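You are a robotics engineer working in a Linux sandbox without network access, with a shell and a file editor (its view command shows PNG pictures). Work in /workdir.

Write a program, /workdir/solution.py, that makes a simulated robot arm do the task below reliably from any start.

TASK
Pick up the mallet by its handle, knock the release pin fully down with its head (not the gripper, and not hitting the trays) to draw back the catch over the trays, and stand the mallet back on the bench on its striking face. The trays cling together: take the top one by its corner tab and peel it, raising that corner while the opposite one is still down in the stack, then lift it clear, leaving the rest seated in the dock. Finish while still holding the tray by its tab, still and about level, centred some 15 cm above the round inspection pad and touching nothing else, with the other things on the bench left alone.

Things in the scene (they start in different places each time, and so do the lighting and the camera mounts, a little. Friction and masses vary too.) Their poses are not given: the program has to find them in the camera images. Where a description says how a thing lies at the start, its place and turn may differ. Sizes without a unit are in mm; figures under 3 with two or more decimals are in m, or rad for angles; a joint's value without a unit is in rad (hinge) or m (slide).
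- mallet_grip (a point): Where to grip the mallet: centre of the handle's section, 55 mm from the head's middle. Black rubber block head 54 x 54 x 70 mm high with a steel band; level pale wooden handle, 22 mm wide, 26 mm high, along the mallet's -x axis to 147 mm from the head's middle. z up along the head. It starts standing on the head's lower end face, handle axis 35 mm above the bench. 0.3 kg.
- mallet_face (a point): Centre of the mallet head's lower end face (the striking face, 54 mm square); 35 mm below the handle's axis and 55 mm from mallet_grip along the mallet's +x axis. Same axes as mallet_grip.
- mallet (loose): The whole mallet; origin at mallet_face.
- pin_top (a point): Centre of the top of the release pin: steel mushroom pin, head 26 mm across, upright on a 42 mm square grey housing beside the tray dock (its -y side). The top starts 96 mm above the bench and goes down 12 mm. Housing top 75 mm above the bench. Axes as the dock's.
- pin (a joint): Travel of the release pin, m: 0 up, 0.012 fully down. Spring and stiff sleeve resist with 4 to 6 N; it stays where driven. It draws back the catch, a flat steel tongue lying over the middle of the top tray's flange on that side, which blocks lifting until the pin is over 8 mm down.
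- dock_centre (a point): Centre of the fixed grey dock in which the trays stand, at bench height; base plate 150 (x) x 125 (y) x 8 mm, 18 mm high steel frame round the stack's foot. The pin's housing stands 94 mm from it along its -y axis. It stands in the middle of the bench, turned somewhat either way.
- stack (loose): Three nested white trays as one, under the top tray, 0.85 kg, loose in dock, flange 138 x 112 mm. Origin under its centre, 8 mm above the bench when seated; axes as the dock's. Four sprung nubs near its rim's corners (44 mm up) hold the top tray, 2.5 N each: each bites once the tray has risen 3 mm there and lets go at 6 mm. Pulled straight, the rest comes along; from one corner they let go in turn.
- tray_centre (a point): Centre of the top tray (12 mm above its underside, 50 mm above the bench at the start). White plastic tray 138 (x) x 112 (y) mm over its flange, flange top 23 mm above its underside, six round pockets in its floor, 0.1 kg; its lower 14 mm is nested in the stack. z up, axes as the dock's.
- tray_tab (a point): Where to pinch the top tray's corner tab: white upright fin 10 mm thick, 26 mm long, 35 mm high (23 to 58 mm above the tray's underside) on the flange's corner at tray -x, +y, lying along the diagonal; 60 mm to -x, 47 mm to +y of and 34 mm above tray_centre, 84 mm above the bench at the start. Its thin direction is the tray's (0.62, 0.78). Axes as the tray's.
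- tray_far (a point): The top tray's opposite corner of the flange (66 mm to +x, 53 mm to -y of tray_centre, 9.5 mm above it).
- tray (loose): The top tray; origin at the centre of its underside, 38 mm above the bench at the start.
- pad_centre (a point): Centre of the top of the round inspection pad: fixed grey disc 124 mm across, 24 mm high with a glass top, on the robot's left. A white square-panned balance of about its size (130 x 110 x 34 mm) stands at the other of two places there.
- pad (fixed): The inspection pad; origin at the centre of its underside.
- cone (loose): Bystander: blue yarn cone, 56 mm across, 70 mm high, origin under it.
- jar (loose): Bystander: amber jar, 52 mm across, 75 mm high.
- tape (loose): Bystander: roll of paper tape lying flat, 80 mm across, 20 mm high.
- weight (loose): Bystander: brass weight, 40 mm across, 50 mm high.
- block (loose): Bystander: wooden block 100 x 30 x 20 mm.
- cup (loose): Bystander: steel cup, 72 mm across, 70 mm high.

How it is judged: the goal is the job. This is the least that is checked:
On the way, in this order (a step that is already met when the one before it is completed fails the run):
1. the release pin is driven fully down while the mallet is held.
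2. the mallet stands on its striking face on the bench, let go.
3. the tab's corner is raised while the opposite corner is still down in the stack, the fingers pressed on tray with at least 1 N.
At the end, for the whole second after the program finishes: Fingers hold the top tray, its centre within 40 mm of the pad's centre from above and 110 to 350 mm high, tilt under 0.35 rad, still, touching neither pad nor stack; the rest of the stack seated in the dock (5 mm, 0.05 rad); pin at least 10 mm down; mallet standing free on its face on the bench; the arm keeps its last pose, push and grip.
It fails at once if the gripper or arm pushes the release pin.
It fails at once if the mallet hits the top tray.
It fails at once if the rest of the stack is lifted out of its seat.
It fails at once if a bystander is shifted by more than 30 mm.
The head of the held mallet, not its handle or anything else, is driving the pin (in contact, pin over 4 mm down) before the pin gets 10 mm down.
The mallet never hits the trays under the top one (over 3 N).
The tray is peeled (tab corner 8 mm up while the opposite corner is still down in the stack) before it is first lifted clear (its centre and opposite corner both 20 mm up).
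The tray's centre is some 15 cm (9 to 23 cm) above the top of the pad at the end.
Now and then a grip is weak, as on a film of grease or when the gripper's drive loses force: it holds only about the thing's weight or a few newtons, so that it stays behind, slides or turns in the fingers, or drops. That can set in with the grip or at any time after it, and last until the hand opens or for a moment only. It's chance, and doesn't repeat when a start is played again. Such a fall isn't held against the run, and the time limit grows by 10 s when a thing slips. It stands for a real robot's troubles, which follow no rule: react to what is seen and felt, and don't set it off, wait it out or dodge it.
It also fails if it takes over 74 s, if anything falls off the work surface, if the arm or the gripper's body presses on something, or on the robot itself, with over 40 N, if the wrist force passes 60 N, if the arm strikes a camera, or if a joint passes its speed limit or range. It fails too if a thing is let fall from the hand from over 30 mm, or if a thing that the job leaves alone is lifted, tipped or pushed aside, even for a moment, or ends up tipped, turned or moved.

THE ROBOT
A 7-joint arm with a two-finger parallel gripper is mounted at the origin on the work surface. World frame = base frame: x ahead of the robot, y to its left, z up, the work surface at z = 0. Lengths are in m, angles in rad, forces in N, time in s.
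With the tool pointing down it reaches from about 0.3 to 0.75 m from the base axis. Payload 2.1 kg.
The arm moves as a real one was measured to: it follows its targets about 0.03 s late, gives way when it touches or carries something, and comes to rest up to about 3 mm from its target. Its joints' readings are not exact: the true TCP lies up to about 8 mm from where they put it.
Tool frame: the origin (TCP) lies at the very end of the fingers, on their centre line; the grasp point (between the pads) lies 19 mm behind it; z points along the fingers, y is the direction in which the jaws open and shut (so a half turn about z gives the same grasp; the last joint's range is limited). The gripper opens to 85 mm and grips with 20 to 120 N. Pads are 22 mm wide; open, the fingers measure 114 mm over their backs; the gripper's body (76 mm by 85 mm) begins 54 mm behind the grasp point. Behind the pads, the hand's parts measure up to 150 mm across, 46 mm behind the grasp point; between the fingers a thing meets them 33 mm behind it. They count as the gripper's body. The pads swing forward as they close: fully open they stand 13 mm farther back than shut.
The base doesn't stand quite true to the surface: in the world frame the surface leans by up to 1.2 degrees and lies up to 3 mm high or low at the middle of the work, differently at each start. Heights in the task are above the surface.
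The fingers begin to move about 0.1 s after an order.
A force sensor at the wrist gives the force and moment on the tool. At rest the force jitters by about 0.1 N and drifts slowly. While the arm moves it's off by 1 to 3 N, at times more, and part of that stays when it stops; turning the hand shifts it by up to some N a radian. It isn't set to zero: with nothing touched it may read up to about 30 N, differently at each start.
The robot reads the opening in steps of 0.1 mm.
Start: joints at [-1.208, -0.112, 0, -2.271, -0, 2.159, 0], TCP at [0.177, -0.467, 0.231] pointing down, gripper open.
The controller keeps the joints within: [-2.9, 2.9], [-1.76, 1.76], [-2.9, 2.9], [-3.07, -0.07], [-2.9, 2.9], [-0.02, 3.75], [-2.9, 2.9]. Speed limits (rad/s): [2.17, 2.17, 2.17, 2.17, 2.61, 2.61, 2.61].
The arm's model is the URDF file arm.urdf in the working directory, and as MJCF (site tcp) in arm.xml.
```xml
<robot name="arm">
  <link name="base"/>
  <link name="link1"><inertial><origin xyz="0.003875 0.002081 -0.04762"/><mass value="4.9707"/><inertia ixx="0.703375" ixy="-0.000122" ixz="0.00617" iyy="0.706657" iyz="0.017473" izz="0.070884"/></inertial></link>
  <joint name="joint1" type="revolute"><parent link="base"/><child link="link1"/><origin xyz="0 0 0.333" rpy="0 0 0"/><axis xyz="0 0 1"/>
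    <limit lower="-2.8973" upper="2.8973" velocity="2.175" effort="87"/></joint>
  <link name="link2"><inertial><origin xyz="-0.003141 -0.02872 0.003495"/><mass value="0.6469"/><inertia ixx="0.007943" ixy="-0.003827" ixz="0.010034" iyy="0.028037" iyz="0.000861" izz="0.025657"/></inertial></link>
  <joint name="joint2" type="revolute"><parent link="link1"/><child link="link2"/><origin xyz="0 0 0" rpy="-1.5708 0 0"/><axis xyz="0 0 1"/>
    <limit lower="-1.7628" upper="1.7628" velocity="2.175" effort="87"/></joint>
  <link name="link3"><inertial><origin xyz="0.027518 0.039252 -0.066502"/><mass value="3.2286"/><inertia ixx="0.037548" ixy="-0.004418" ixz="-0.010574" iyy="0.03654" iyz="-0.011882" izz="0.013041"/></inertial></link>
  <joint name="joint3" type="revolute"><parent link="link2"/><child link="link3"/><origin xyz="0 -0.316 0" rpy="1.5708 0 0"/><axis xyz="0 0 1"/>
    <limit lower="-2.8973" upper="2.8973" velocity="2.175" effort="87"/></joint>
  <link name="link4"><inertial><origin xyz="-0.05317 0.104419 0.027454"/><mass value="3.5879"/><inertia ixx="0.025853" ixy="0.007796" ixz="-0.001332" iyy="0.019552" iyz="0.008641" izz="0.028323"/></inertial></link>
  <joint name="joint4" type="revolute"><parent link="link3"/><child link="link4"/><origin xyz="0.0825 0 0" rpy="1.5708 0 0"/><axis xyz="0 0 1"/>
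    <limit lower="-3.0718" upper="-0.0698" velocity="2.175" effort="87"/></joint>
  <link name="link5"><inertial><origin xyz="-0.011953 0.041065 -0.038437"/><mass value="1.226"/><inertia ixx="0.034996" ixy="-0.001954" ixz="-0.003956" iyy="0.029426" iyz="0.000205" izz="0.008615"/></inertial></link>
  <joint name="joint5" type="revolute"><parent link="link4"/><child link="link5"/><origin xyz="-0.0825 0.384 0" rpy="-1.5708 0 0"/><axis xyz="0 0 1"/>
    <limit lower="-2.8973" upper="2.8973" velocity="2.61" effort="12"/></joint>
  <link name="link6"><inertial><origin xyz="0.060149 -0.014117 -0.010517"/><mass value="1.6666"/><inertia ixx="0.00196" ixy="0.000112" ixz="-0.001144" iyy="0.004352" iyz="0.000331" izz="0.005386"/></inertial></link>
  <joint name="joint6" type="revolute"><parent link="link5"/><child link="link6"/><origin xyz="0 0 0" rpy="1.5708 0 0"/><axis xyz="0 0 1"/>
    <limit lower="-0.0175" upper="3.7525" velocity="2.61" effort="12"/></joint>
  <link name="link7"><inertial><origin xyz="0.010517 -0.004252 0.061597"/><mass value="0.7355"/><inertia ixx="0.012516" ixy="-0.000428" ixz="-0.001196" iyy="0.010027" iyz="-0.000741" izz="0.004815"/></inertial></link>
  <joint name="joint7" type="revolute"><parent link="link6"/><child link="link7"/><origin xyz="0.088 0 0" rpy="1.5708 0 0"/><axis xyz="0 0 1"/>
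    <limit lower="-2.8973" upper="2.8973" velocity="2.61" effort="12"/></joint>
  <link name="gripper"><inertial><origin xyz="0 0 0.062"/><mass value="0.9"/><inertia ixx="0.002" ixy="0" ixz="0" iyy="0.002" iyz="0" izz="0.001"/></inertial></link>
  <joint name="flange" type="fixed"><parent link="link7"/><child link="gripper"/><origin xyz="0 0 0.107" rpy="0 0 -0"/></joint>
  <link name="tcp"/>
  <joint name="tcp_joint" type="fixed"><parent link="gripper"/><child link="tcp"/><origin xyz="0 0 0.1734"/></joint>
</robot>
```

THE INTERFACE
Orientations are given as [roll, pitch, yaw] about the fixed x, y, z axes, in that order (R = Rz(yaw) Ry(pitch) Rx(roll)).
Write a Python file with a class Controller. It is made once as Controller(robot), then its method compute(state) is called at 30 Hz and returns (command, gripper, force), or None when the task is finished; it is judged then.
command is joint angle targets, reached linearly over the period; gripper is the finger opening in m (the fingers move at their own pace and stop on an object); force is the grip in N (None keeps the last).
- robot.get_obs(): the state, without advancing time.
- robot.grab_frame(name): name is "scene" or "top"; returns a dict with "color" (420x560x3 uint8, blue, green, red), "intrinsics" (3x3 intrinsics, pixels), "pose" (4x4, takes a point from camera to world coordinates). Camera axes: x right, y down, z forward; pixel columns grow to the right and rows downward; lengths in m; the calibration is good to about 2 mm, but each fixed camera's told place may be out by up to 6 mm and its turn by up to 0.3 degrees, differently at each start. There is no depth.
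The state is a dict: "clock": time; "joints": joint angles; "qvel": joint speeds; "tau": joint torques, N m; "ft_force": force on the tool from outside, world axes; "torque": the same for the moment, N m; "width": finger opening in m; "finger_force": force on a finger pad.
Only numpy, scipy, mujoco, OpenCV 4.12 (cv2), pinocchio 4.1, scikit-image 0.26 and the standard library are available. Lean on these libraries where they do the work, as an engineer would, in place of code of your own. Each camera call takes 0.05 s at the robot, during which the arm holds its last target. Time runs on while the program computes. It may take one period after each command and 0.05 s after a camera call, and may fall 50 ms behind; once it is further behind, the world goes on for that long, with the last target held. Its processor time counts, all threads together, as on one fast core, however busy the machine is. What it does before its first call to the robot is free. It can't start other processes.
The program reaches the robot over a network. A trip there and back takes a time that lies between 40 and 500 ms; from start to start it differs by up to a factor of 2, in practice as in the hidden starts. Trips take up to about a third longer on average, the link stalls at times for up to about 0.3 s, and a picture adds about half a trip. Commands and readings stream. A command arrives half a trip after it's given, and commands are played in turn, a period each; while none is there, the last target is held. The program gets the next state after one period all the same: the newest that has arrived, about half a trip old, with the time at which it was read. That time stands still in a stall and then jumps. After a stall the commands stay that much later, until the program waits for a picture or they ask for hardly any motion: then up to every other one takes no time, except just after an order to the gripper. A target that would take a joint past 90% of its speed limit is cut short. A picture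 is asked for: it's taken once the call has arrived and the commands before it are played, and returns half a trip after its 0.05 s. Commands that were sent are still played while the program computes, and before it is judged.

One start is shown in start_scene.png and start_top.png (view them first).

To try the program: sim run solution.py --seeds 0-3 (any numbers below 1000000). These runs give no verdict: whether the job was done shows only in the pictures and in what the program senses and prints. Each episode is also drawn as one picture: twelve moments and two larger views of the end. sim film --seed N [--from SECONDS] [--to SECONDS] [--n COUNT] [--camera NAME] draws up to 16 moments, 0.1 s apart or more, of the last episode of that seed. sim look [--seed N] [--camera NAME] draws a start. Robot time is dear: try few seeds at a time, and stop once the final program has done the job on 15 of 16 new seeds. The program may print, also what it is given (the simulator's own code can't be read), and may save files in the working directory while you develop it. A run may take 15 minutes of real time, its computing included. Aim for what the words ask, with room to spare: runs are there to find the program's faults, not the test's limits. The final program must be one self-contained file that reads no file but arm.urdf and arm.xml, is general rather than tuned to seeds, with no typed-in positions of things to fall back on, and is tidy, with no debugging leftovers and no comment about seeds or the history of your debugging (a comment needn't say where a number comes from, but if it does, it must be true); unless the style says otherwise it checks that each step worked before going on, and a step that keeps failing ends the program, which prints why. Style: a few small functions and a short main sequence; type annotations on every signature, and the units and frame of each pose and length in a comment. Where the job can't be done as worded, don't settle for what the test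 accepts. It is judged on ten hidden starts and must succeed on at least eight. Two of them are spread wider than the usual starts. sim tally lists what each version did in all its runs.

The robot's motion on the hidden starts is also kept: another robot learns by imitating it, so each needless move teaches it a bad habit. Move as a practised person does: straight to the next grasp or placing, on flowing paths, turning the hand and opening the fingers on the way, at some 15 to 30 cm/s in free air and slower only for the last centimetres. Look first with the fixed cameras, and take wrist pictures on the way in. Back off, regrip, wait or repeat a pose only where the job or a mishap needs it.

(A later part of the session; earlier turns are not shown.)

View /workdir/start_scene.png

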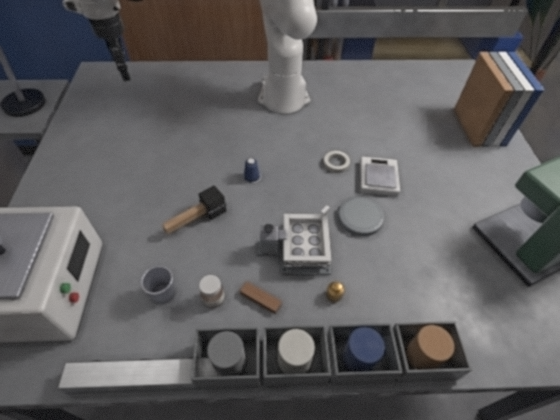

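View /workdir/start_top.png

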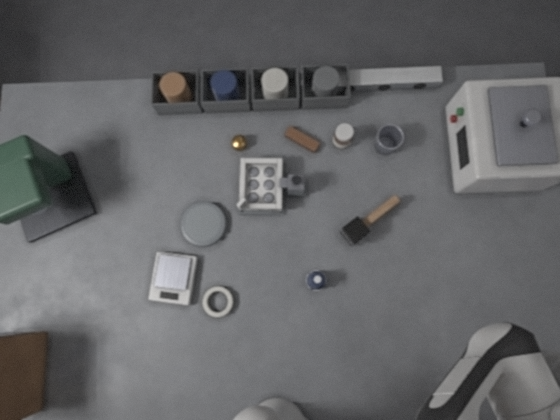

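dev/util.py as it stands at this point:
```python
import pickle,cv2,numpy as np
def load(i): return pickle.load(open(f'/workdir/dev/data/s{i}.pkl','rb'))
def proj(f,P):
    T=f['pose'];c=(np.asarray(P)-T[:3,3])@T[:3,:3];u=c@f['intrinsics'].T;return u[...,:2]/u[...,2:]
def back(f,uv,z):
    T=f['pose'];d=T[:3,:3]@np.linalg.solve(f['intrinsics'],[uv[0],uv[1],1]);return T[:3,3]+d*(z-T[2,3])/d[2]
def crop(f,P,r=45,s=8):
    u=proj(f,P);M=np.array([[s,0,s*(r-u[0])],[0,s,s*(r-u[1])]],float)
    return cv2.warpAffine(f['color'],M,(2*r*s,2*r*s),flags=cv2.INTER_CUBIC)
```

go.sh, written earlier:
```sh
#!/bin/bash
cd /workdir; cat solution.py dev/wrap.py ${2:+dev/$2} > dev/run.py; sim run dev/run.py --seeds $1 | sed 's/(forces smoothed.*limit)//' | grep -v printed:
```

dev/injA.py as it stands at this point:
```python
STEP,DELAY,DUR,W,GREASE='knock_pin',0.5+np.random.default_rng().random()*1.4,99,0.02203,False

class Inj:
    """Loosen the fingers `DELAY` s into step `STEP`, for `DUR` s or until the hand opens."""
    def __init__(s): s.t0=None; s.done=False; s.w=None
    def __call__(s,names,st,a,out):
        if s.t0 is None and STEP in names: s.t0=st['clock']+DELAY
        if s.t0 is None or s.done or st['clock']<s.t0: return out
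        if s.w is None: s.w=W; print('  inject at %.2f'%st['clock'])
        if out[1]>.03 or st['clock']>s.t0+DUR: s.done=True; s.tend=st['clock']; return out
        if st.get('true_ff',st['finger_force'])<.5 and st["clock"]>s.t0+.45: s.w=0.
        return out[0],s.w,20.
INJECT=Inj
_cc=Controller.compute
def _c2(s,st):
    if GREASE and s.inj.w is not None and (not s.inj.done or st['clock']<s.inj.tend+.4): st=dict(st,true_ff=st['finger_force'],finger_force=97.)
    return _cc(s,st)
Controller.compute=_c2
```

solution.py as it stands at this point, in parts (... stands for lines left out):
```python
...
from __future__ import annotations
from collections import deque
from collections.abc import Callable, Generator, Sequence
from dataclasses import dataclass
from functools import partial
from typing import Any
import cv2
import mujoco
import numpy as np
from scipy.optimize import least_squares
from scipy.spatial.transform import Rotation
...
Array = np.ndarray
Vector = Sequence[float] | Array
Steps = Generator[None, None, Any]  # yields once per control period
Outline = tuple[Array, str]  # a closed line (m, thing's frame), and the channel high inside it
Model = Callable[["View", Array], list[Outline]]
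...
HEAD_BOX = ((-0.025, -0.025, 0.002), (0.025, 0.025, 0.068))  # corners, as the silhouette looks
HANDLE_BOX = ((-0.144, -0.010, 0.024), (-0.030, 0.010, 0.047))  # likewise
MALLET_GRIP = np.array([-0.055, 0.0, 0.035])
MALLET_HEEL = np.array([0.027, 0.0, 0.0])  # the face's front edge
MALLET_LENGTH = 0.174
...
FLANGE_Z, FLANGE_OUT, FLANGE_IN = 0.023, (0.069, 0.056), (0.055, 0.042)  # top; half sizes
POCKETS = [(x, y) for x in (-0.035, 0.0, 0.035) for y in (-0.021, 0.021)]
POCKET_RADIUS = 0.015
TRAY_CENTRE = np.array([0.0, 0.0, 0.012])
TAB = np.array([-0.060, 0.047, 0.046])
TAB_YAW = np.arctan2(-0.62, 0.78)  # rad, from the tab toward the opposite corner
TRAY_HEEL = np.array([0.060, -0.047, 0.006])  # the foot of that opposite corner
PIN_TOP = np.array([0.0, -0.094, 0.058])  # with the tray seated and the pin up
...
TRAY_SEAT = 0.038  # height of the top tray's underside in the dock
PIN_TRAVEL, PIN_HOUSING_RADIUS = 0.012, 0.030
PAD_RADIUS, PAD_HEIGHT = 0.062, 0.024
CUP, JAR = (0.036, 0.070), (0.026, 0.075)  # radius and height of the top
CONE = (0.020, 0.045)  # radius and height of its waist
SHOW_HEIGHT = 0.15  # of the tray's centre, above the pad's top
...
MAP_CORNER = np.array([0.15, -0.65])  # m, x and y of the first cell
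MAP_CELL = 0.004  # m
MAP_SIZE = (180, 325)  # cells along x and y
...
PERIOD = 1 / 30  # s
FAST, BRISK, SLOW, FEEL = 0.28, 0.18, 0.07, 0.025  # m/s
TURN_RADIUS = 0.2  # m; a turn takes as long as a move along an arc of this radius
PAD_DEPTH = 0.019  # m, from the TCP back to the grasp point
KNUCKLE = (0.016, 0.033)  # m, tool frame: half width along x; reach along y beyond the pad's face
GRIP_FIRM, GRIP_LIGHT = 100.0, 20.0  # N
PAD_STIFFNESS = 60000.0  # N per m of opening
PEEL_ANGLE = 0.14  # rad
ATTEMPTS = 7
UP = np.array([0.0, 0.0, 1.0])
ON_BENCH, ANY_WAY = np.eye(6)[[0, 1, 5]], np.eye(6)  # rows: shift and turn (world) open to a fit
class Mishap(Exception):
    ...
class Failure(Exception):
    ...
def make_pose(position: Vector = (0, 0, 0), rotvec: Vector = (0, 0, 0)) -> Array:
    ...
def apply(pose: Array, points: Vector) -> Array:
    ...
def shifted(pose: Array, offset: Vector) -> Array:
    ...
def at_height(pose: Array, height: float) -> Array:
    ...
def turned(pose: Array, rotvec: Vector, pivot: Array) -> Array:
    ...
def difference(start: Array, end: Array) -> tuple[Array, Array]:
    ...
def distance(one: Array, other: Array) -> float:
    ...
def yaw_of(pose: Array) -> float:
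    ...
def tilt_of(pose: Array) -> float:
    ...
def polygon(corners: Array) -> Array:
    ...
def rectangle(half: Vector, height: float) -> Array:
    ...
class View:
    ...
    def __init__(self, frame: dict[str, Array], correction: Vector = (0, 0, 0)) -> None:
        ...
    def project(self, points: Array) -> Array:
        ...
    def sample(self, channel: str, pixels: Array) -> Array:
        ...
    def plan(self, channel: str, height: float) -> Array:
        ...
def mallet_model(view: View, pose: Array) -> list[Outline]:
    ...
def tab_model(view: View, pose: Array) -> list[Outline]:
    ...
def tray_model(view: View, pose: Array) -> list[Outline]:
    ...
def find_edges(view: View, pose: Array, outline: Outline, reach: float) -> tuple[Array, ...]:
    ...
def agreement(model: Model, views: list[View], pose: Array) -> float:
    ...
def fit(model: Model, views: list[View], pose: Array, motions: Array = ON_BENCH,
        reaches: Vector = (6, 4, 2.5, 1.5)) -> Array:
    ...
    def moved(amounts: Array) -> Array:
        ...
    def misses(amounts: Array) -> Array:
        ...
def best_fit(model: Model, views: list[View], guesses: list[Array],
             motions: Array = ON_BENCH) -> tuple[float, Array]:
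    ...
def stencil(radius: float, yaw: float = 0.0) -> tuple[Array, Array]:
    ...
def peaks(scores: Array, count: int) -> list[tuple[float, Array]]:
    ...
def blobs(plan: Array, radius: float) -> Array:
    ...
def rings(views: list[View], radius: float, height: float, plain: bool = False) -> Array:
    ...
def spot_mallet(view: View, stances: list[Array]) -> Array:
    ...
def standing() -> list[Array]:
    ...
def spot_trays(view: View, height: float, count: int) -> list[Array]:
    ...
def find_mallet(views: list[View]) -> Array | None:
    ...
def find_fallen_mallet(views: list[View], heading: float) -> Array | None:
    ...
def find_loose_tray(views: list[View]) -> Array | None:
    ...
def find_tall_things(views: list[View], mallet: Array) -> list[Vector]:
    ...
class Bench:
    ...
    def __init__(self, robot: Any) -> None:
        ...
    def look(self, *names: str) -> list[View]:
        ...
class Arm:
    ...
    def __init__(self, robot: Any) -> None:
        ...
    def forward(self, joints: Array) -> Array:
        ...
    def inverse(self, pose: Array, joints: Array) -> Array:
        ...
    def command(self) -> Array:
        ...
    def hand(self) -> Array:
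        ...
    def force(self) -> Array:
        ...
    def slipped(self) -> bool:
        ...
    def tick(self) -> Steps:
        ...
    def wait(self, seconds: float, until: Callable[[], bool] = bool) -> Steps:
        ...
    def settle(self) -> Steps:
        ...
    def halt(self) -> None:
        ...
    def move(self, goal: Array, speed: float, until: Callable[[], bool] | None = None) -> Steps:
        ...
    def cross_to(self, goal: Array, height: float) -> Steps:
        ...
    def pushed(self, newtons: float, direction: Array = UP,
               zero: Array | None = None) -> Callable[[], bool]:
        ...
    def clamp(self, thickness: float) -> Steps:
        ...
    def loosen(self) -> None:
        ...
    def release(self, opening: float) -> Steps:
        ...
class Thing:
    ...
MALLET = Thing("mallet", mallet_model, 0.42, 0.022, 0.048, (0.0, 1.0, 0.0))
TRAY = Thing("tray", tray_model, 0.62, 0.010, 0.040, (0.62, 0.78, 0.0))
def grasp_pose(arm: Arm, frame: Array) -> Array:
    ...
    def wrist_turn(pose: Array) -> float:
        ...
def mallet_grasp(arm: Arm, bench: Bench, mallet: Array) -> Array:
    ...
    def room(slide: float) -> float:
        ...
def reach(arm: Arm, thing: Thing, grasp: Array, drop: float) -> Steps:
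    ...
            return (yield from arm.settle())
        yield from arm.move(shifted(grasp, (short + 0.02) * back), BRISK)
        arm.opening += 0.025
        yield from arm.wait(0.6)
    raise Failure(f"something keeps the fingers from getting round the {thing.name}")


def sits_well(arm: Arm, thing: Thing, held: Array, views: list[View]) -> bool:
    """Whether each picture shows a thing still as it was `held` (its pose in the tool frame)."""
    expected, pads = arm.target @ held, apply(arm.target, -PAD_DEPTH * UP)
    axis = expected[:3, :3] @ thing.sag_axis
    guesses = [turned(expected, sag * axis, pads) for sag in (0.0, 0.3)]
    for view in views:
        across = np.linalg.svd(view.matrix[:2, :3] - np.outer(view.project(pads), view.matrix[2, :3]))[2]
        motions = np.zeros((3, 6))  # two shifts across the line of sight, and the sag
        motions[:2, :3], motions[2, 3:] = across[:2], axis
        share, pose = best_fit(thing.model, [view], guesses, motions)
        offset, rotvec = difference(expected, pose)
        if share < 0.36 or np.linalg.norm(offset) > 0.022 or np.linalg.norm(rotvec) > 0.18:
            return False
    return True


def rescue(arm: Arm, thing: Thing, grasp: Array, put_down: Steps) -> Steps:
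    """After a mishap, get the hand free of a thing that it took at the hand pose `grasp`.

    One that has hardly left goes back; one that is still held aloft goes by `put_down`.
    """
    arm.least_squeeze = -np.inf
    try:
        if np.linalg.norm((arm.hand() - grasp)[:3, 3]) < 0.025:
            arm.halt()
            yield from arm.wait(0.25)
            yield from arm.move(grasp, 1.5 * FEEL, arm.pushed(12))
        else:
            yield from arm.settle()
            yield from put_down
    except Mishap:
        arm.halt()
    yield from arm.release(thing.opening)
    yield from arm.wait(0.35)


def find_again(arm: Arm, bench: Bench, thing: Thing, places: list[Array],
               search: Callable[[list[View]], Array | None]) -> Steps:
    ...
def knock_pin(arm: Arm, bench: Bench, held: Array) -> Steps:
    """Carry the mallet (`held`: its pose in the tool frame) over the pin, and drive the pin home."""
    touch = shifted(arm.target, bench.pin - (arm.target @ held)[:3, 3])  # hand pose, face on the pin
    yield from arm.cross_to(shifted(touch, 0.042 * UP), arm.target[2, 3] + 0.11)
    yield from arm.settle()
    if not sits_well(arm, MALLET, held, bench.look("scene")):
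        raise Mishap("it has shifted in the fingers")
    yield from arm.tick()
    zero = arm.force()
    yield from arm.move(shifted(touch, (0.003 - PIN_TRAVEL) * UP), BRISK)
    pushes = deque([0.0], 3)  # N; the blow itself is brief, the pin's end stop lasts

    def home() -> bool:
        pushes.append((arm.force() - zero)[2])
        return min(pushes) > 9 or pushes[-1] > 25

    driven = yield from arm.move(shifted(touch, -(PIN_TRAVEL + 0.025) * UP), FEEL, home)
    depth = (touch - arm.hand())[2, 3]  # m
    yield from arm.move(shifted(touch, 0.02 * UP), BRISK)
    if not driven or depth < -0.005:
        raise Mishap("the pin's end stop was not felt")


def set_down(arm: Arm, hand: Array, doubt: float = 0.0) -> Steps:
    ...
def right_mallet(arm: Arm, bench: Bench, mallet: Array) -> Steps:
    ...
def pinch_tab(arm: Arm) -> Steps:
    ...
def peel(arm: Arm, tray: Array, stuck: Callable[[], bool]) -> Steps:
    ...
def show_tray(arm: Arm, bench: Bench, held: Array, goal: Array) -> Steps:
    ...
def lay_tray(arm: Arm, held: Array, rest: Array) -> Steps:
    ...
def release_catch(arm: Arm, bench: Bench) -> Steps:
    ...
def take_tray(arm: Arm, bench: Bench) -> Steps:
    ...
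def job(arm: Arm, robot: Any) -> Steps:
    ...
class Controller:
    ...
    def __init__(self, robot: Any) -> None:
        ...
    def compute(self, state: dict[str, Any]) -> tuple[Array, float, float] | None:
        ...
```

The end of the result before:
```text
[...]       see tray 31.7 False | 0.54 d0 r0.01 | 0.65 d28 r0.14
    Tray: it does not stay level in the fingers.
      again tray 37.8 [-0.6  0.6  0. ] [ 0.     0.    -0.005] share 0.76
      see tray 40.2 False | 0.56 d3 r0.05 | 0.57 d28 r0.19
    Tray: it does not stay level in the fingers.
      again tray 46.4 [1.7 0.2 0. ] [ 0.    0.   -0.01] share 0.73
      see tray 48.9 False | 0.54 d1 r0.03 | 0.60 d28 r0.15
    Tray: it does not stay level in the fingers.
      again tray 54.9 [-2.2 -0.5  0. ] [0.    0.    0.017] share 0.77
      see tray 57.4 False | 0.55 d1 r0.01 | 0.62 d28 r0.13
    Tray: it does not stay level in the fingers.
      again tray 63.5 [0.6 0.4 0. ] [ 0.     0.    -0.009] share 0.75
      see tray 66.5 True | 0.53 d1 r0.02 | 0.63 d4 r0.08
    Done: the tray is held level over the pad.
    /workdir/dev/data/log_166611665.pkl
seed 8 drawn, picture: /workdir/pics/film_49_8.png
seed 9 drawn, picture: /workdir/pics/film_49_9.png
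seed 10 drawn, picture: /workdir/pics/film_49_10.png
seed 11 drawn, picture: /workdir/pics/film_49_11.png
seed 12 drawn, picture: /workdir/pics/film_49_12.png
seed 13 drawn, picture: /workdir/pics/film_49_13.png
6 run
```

```bash
cd /workdir/dev; cat > p6.py <<'E'
import sys,pickle,os,glob;sys.path.insert(0,'..')
from solution import *
import solution as S
from util import crop,proj
os.chdir('..')
class R:
    def __init__(s,fr): s.it=iter(fr)
    def grab_frame(s,n): return next(s.it)
T=[]
for n,t,th in ((166611665,22.6,TRAY),(166611665,11.8,MALLET),(54449304,12.9,MALLET),(35895469,5.0,MALLET),(25850714,23.2,TRAY)):
    L,fr=pickle.load(open(f'dev/data/log_{n}.pkl','rb'));b=Bench(R(fr))
    f=[f for f in fr if f['name']=='scene' and f['t']>t][0];v=View(f,b.corrections['scene']);hand=f['hand']
    held=make_pose(rotvec=(0,0,0))
    if th is TRAY: exp=make_pose(b.pad+SHOW_HEIGHT*UP-TRAY_CENTRE)
    else: exp=make_pose(b.pin+.042*UP,(yaw_of(hand)+(np.pi if yaw_of(hand)<0 else 0))*UP)
    class A: target=hand
    got=[];bf=best_fit
    S.best_fit=lambda *a:(got.append(bf(*a)),got[-1])[1]
    sits_well(A,th,np.linalg.inv(hand)@exp,[v]);S.best_fit=bf
    P=exp[:3,3];im=crop(f,P,60,5);u=proj(f,P)
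    for p,c in ((exp,(0,255,0)),(got[0][1],(0,0,255))):
        for pts,_ in th.model(v,p):
            for q in (v.project(apply(p,pts))-u+60)*5: cv2.circle(im,np.rint(q).astype(int),1,c)
    T.append(im);print(n,got[0][0],agreement(th.model,[v],exp))
T.append(0*im)
cv2.imwrite('dev/z.png',np.vstack([np.hstack(T[:3]),np.hstack(T[3:])]))
L=pickle.load(open('dev/data/log_54449304.pkl','rb'))[0];print([(l['tag'][:2],round(l['width']*1e3,1),round(l['finger_force'])) for l in L if 21.3<l['clock']<23])
E
python p6.py
```

View /workdir/dev/z.png

```text
166611665 0.6660301685333252 0.6203663945198059
166611665 0.4226018190383911 0.13863928616046906
54449304 0.6868293285369873 0.4490250051021576
35895469 0.7068901658058167 0.39054784178733826
25850714 0.5741134881973267 0.27173134684562683
[('pi', 26.1, 0), ('pi', 25.1, 0), ('pi', 23.8, 0), ('pi', 22.1, 0), ('pi', 21.5, 0), ('pi', 20.2, 0), ('pi', 18.5, 0), ('pi', 17.4, 0), ('pi', 16.2, 0), ('pi', 15.1, 0), ('pi', 13.9, 0), ('pi', 13.5, 0), ('cl', 12.1, 0), ('cl', 10.5, 1), ('cl', 9.9, 8), ('cl', 9.7, 22), ('cl', 9.7, 22), ('cl', 9.7, 22), ('cl', 9.7, 22), ('cl', 9.7, 22), ('cl', 9.7, 22), ('cl', 9.7, 22), ('cl', 9.8, 15), ('cl', 9.9, 7), ('cl', 9.9, 6), ('cl', 9.9, 6), ('cl', 9.9, 6), ('cl', 9.9, 5), ('cl', 9.9, 5), ('cl', 9.9, 5), ('cl', 9.9, 5), ('cl', 9.9, 5), ('cl', 9.9, 5), ('cl', 9.9, 5), ('cl', 9.9, 5), ('cl', 9.9, 5), ('cl', 9.9, 5), ('cl', 9.9, 5), ('cl', 9.9, 5), ('cl', 9.9, 5), ('cl', 9.9, 5), ('cl', 9.9, 5), ('cl', 9.9, 5), ('cl', 9.9, 5), ('cl', 9.9, 5), ('cl', 9.9, 5), ('cl', 9.9, 5), ('cl', 9.9, 5), ('re', 9.9, 5), ('re', 9.9, 6), ('re', 9.9, 6)]
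```

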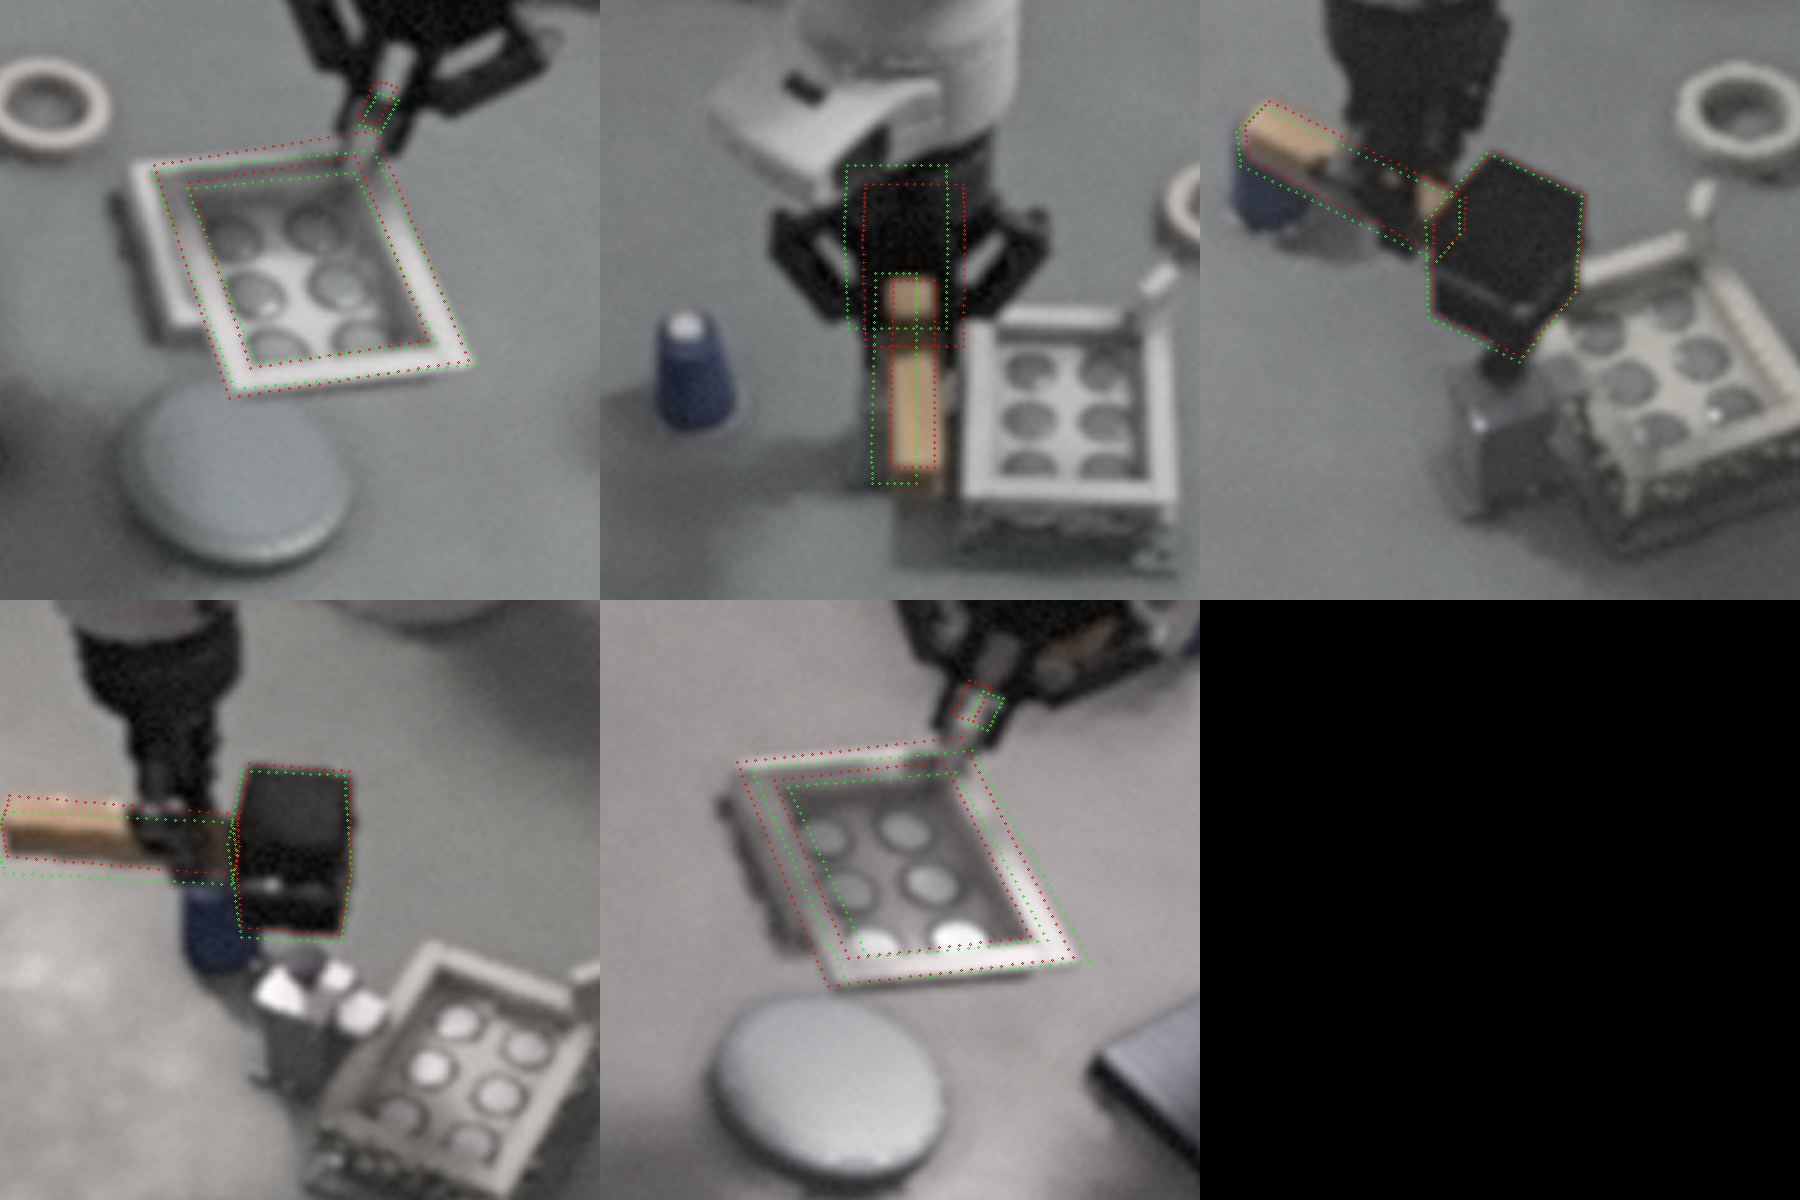

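```bash
cd /workdir; cat > dev/ed.py <<'E'
s=open('/workdir/solution.py').read()
def between(a,b,new):
    global s
    i=s.index(a);j=s.index(b,i);s=s[:i]+new+s[j:]
def rep(a,b):
    global s
    assert a in s,a
    s=s.replace(a,b)
def save(): open('/workdir/solution.py','w').write(s)
E
python - <<'E'
exec(open('dev/ed.py').read())
between('def sits_well','def rescue','''def sits_well(arm: Arm, thing: Thing, held: Array, views: list[View]) -> bool:
    """Whether the pictures show a thing still as it was `held` (its pose in the tool frame)."""
    expected, pads = arm.target @ held, apply(arm.target, -PAD_DEPTH * UP)
    axis = expected[:3, :3] @ thing.sag_axis
    slopes = np.hstack([view.project(pads + 0.001 * np.eye(3)) - view.project(pads) for view in views])
    shifts = np.linalg.svd(slopes.T, full_matrices=False)[2]  # one camera cannot tell depth
    motions = np.vstack([np.pad(shifts, ((0, 0), (0, 3))), (0, 0, 0, *axis)])
    share, pose = best_fit(thing.model, views, [expected], motions)
    rival, _ = best_fit(thing.model, views, [turned(expected, 0.5 * axis, pads)], motions)
    offset, rotvec = difference(expected, pose)
    return bool(share > max(0.36, rival - 0.12) and np.linalg.norm(shifts @ offset) < 0.022
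                and np.linalg.norm(rotvec) < 0.2)


''')
rep('''    touch = shifted(arm.target, bench.pin - (arm.target @ held)[:3, 3])  # hand pose, face on the pin
''','''    touch = make_pose(bench.pin, yaw_of(bench.mallet) * UP) @ np.linalg.inv(held)  # hand pose
''')
save()
E
cd dev; cat > p7.py <<'E'
import sys,pickle,os,glob;sys.path.insert(0,'..')
from solution import *
import solution as S
os.chdir('..')
class R:
    def __init__(s,fr): s.it=iter(fr)
    def grab_frame(s,n): return next(s.it)
for fn in sorted(glob.glob('dev/data/log_*'),key=os.path.getmtime)[2:]:
    L,fr=pickle.load(open(fn,'rb'));b=Bench(R(fr));o=fn[13:-4]
    def chk(th,exp,F):
        class A: target=F[0]['hand']
        got=[];S.best_fit=lambda *a:(got.append(best_fit(*a)),got[-1])[1]
        ok=sits_well(A,th,np.linalg.inv(A.target)@exp,[View(f,b.corrections[f['name']]) for f in F]);S.best_fit=best_fit
        d=difference(exp,got[0][1]);return ' | %s %s %.2f/%.2f d%.0f r%.2f'%(th.name,ok,got[0][0],got[1][0],1e3*np.linalg.norm(d[0]),np.linalg.norm(d[1]))
    f=fr[2]
    if np.linalg.norm(f['hand'][:2,3]-b.pin[:2])<.1 and f['hand'][2,3]>.15: o+=chk(MALLET,make_pose(b.pin+.042*UP,yaw_of(b.mallet)*UP),[f])
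    if np.linalg.norm(fr[-1]['hand'][:2,3]-b.pad[:2])<.1 and fr[-1]['hand'][2,3]>.18: o+=chk(TRAY,make_pose(b.pad+SHOW_HEIGHT*UP-TRAY_CENTRE),fr[-2:])
    print(o)
E
python p7.py
```

```bash
cd /workdir/dev; . mk.sh; sed -i 's/st\["clock"\]>s.t0+.45/st["clock"]>s.t0+.6/' inj.tmpl; mk injA.py knock_pin 0.9 99 0.02196 False; ./go.sh 9,14,15,16 injA.py
```

```text
98861279 | mallet True 0.61/0.41 d3 r0.01 | tray True 0.82/0.46 d5 r0.04
102218950 | mallet True 0.57/0.23 d6 r0.06 | tray True 0.79/0.27 d5 r0.02
104676815 | mallet True 0.46/0.21 d1 r0.01 | tray True 0.71/0.37 d8 r0.00
111546313 | mallet True 0.65/0.64 d3 r0.02 | tray True 0.76/0.55 d3 r0.00
138590335 | mallet True 0.65/0.63 d4 r0.01 | tray True 0.70/0.28 d2 r0.02
270057583 | mallet True 0.61/0.34 d1 r0.00 | tray True 0.76/0.37 d7 r0.01
346298885 | mallet True 0.61/0.27 d2 r0.02
479712419 | tray True 0.57/0.26 d7 r0.02
481112427 | mallet True 0.60/0.57 d1 r0.01 | tray True 0.75/0.32 d7 r0.01
484019758 | tray True 0.75/0.56 d6 r0.01
545563947 | mallet True 0.58/0.53 d3 r0.02 | tray True 0.65/0.48 d1 r0.00
554046186 | mallet True 0.60/0.26 d3 r0.02
619850778
644367122 | mallet True 0.60/0.25 d1 r0.01 | tray True 0.77/0.29 d4 r0.01
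651839744 | tray True 0.76/0.53 d6 r0.00
704750768 | mallet True 0.61/0.30 d2 r0.02 | tray True 0.80/0.31 d4 r0.00
712737015 | mallet True 0.59/0.54 d3 r0.02 | tray True 0.65/0.49 d3 r0.00
25850714 | tray True 0.57/0.29 d7 r0.03
29576383 | tray True 0.57/0.30 d7 r0.00
35895469 | mallet True 0.69/0.29 d3 r0.04 | tray True 0.66/0.29 d4 r0.03
54449304 | tray True 0.75/0.55 d6 r0.01
93245108 | tray True 0.77/0.38 d5 r0.03
166611665 | mallet True 0.60/0.31 d1 r0.01 | tray True 0.55/0.46 d3 r0.07
```

```text
seed 9: ran (26.63 s, 0.33 s of it while the program computed)
  peaks : {'wrist_N': 13.49, 'joint_speed': 0.41}
      inject at 4.58
    Mallet: the grip went weak.
      again mallet 7.1 [ 43.9 -25.    0. ] [ 0.     0.    -0.004] share 0.73
      see mallet 12.0 True | 0.61 d2 r0.01 | 0.23 d29 r0.34
      again mallet 16.0 [-0.8  0.5  0. ] [ 0.     0.    -0.015] share 0.50
      see tray 24.3 True | 0.49 d6 r0.05 | 0.29 d45 r0.58
    Done: the tray is held level over the pad.
    /workdir/dev/data/log_315629962.pkl
seed 14: ran (25.0 s, 0.42 s of it while the program computed)
  peaks : {'wrist_N': 5.51, 'joint_speed': 0.35}
      inject at 4.93
    Mallet: the grip went weak.
      again mallet 7.7 [ 98.6 126.9   0. ] [ 0.     0.    -0.312] share 0.59
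    Mallet: the fingers did not close firmly on it.
      again mallet 13.1 [-0.5 -0.5  0. ] [0.    0.    0.003] share 0.59
    Mallet: the fingers did not close firmly on it.
      again mallet 16.6 [4.  1.3 0. ] [ 0.     0.    -0.038] share 0.45
    Mallet: the fingers did not close firmly on it.
      again mallet 18.3 [ 0.5 -0.5  0. ] [ 0.     0.    -0.006] share 0.46
    Mallet: the fingers did not close firmly on it.
      again mallet 19.8 [-0.2 -0.2  0. ] [0.    0.    0.003] share 0.45
    Mallet: the fingers did not close firmly on it.
      again mallet 21.4 [ 0.2 -0.   0. ] [ 0.  0. -0.] share 0.43
    Mallet: the fingers did not close firmly on it.
      again mallet 23.0 [-0.2  0.   0. ] [0.    0.    0.004] share 0.45
    Stopped: the pin could not be knocked down and the mallet stood up.
    /workdir/dev/data/log_317259593.pkl
seed 15: ran (28.11 s, 0.36 s of it while the program computed)
  peaks : {'wrist_N': 28.71, 'joint_speed': 0.59}
      inject at 4.78
    Mallet: the grip went weak.
      again mallet 8.4 [268.6 -28.9   0. ] [ 0.     0.    -0.547] share 0.68
      see mallet 13.3 True | 0.39 d7 r0.01 | 0.21 d49 r0.36
      again mallet 17.1 [-2.1  0.3  0. ] [ 0.     0.    -0.004] share 0.47
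      see tray 25.6 True | 0.81 d6 r0.01 | 0.72 d8 r0.02
    Done: the tray is held level over the pad.
    /workdir/dev/data/log_323521791.pkl
seed 16: ran (25.92 s, 0.33 s of it while the program computed)
  peaks : {'wrist_N': 16.22, 'joint_speed': 0.45}
      inject at 4.32
    Mallet: the grip went weak.
      again mallet 6.8 [ 62.2 -17.1   0. ] [0.    0.    0.031] share 0.85
      see mallet 11.6 True | 0.62 d3 r0.01 | 0.28 d25 r0.27
      again mallet 15.6 [-1.9  0.6  0. ] [ 0.     0.    -0.013] share 0.69
      see tray 23.8 True | 0.66 d4 r0.01 | 0.34 d57 r0.57
    Done: the tray is held level over the pad.
    /workdir/dev/data/log_319332762.pkl
seed 9 drawn, picture: /workdir/pics/film_53_9.png
seed 14 drawn, picture: /workdir/pics/film_53_14.png
seed 15 drawn, picture: /workdir/pics/film_53_15.png
seed 16 drawn, picture: /workdir/pics/film_53_16.png
4 run
```

View /workdir/pics/film_53_14.png

View /workdir/pics/film_53_15.png

```bash
cd /workdir/dev; python - <<'E'
import pickle,numpy as np
L=pickle.load(open('data/log_317259593.pkl','rb'))[0];print([(round(l['width']*1e3,1),round(l['finger_force'])) for l,m in zip(L,L[1:]) if l['tag']=='clamp' and m['tag']!='clamp'])
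E
```

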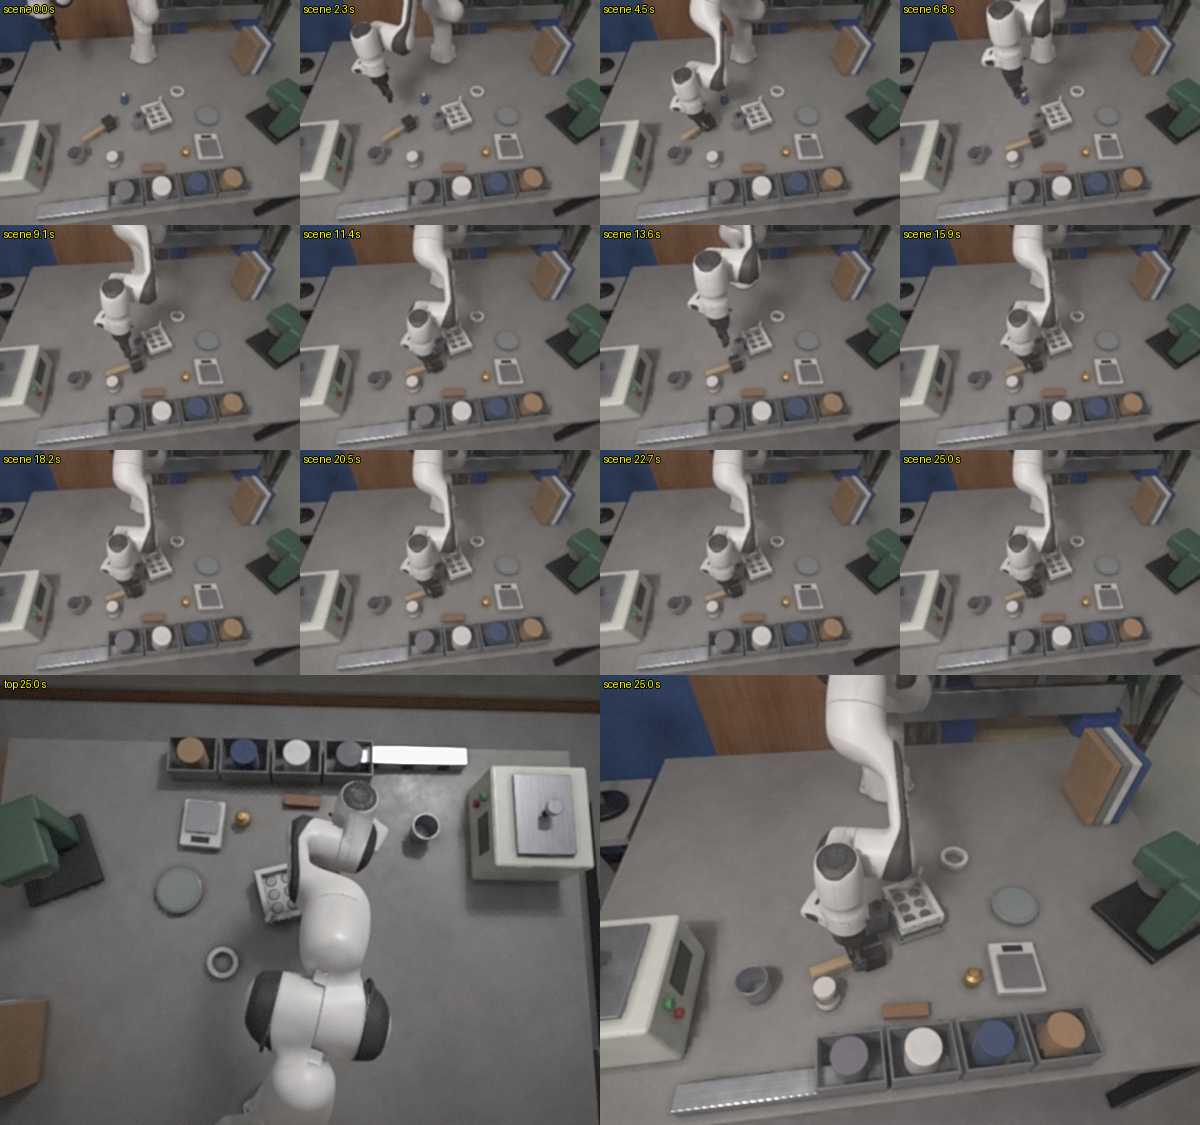

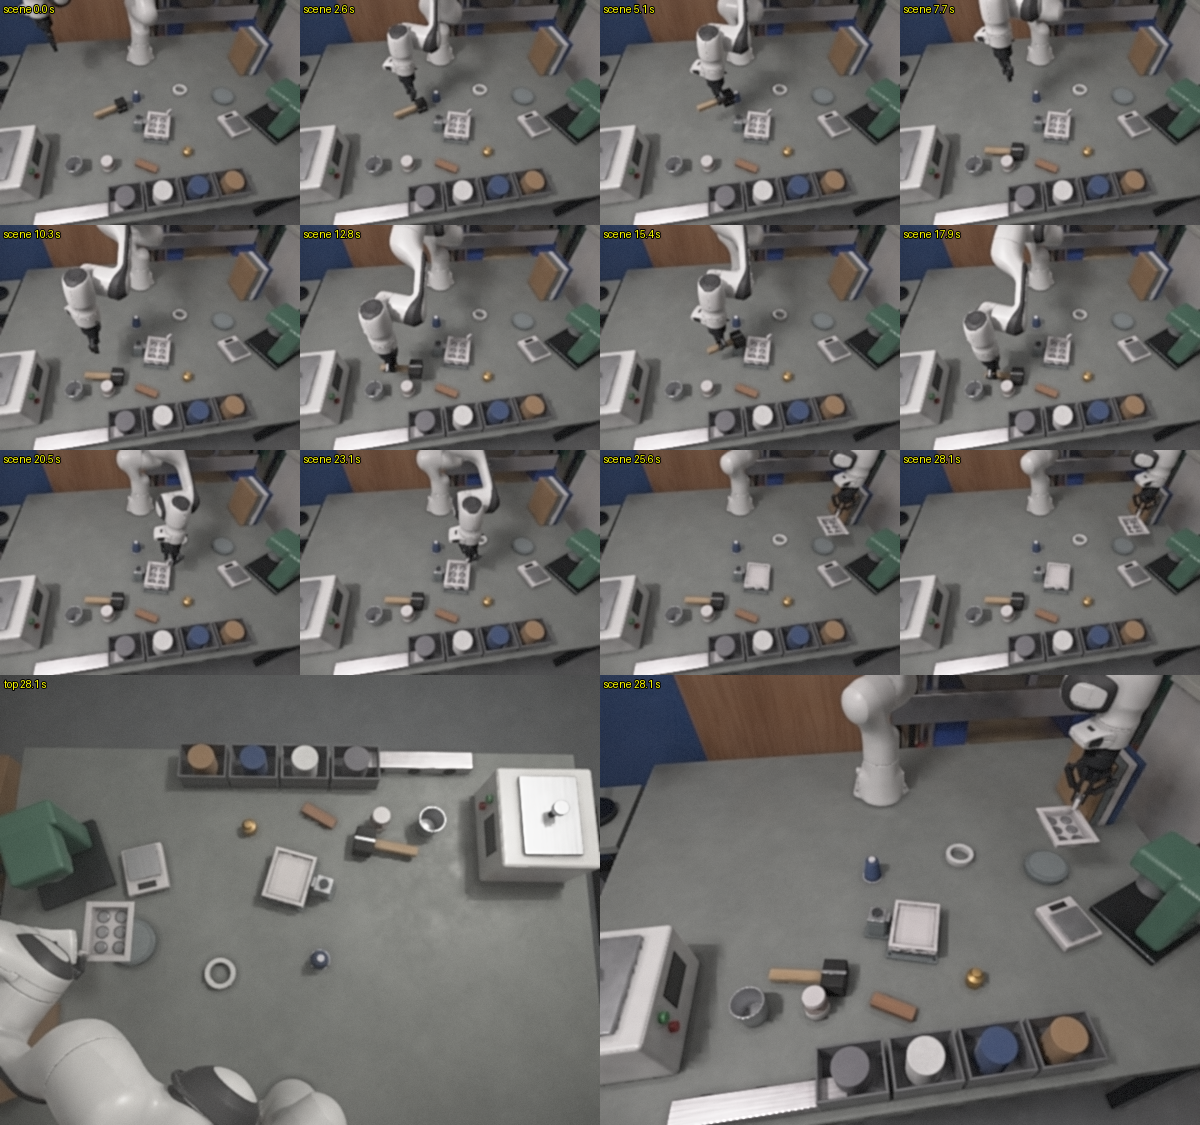

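```text
[(23.5, 1), (25.1, 47), (25.1, 47), (26.0, 7), (27.3, 0), (42.1, 0), (27.3, 0)]
```

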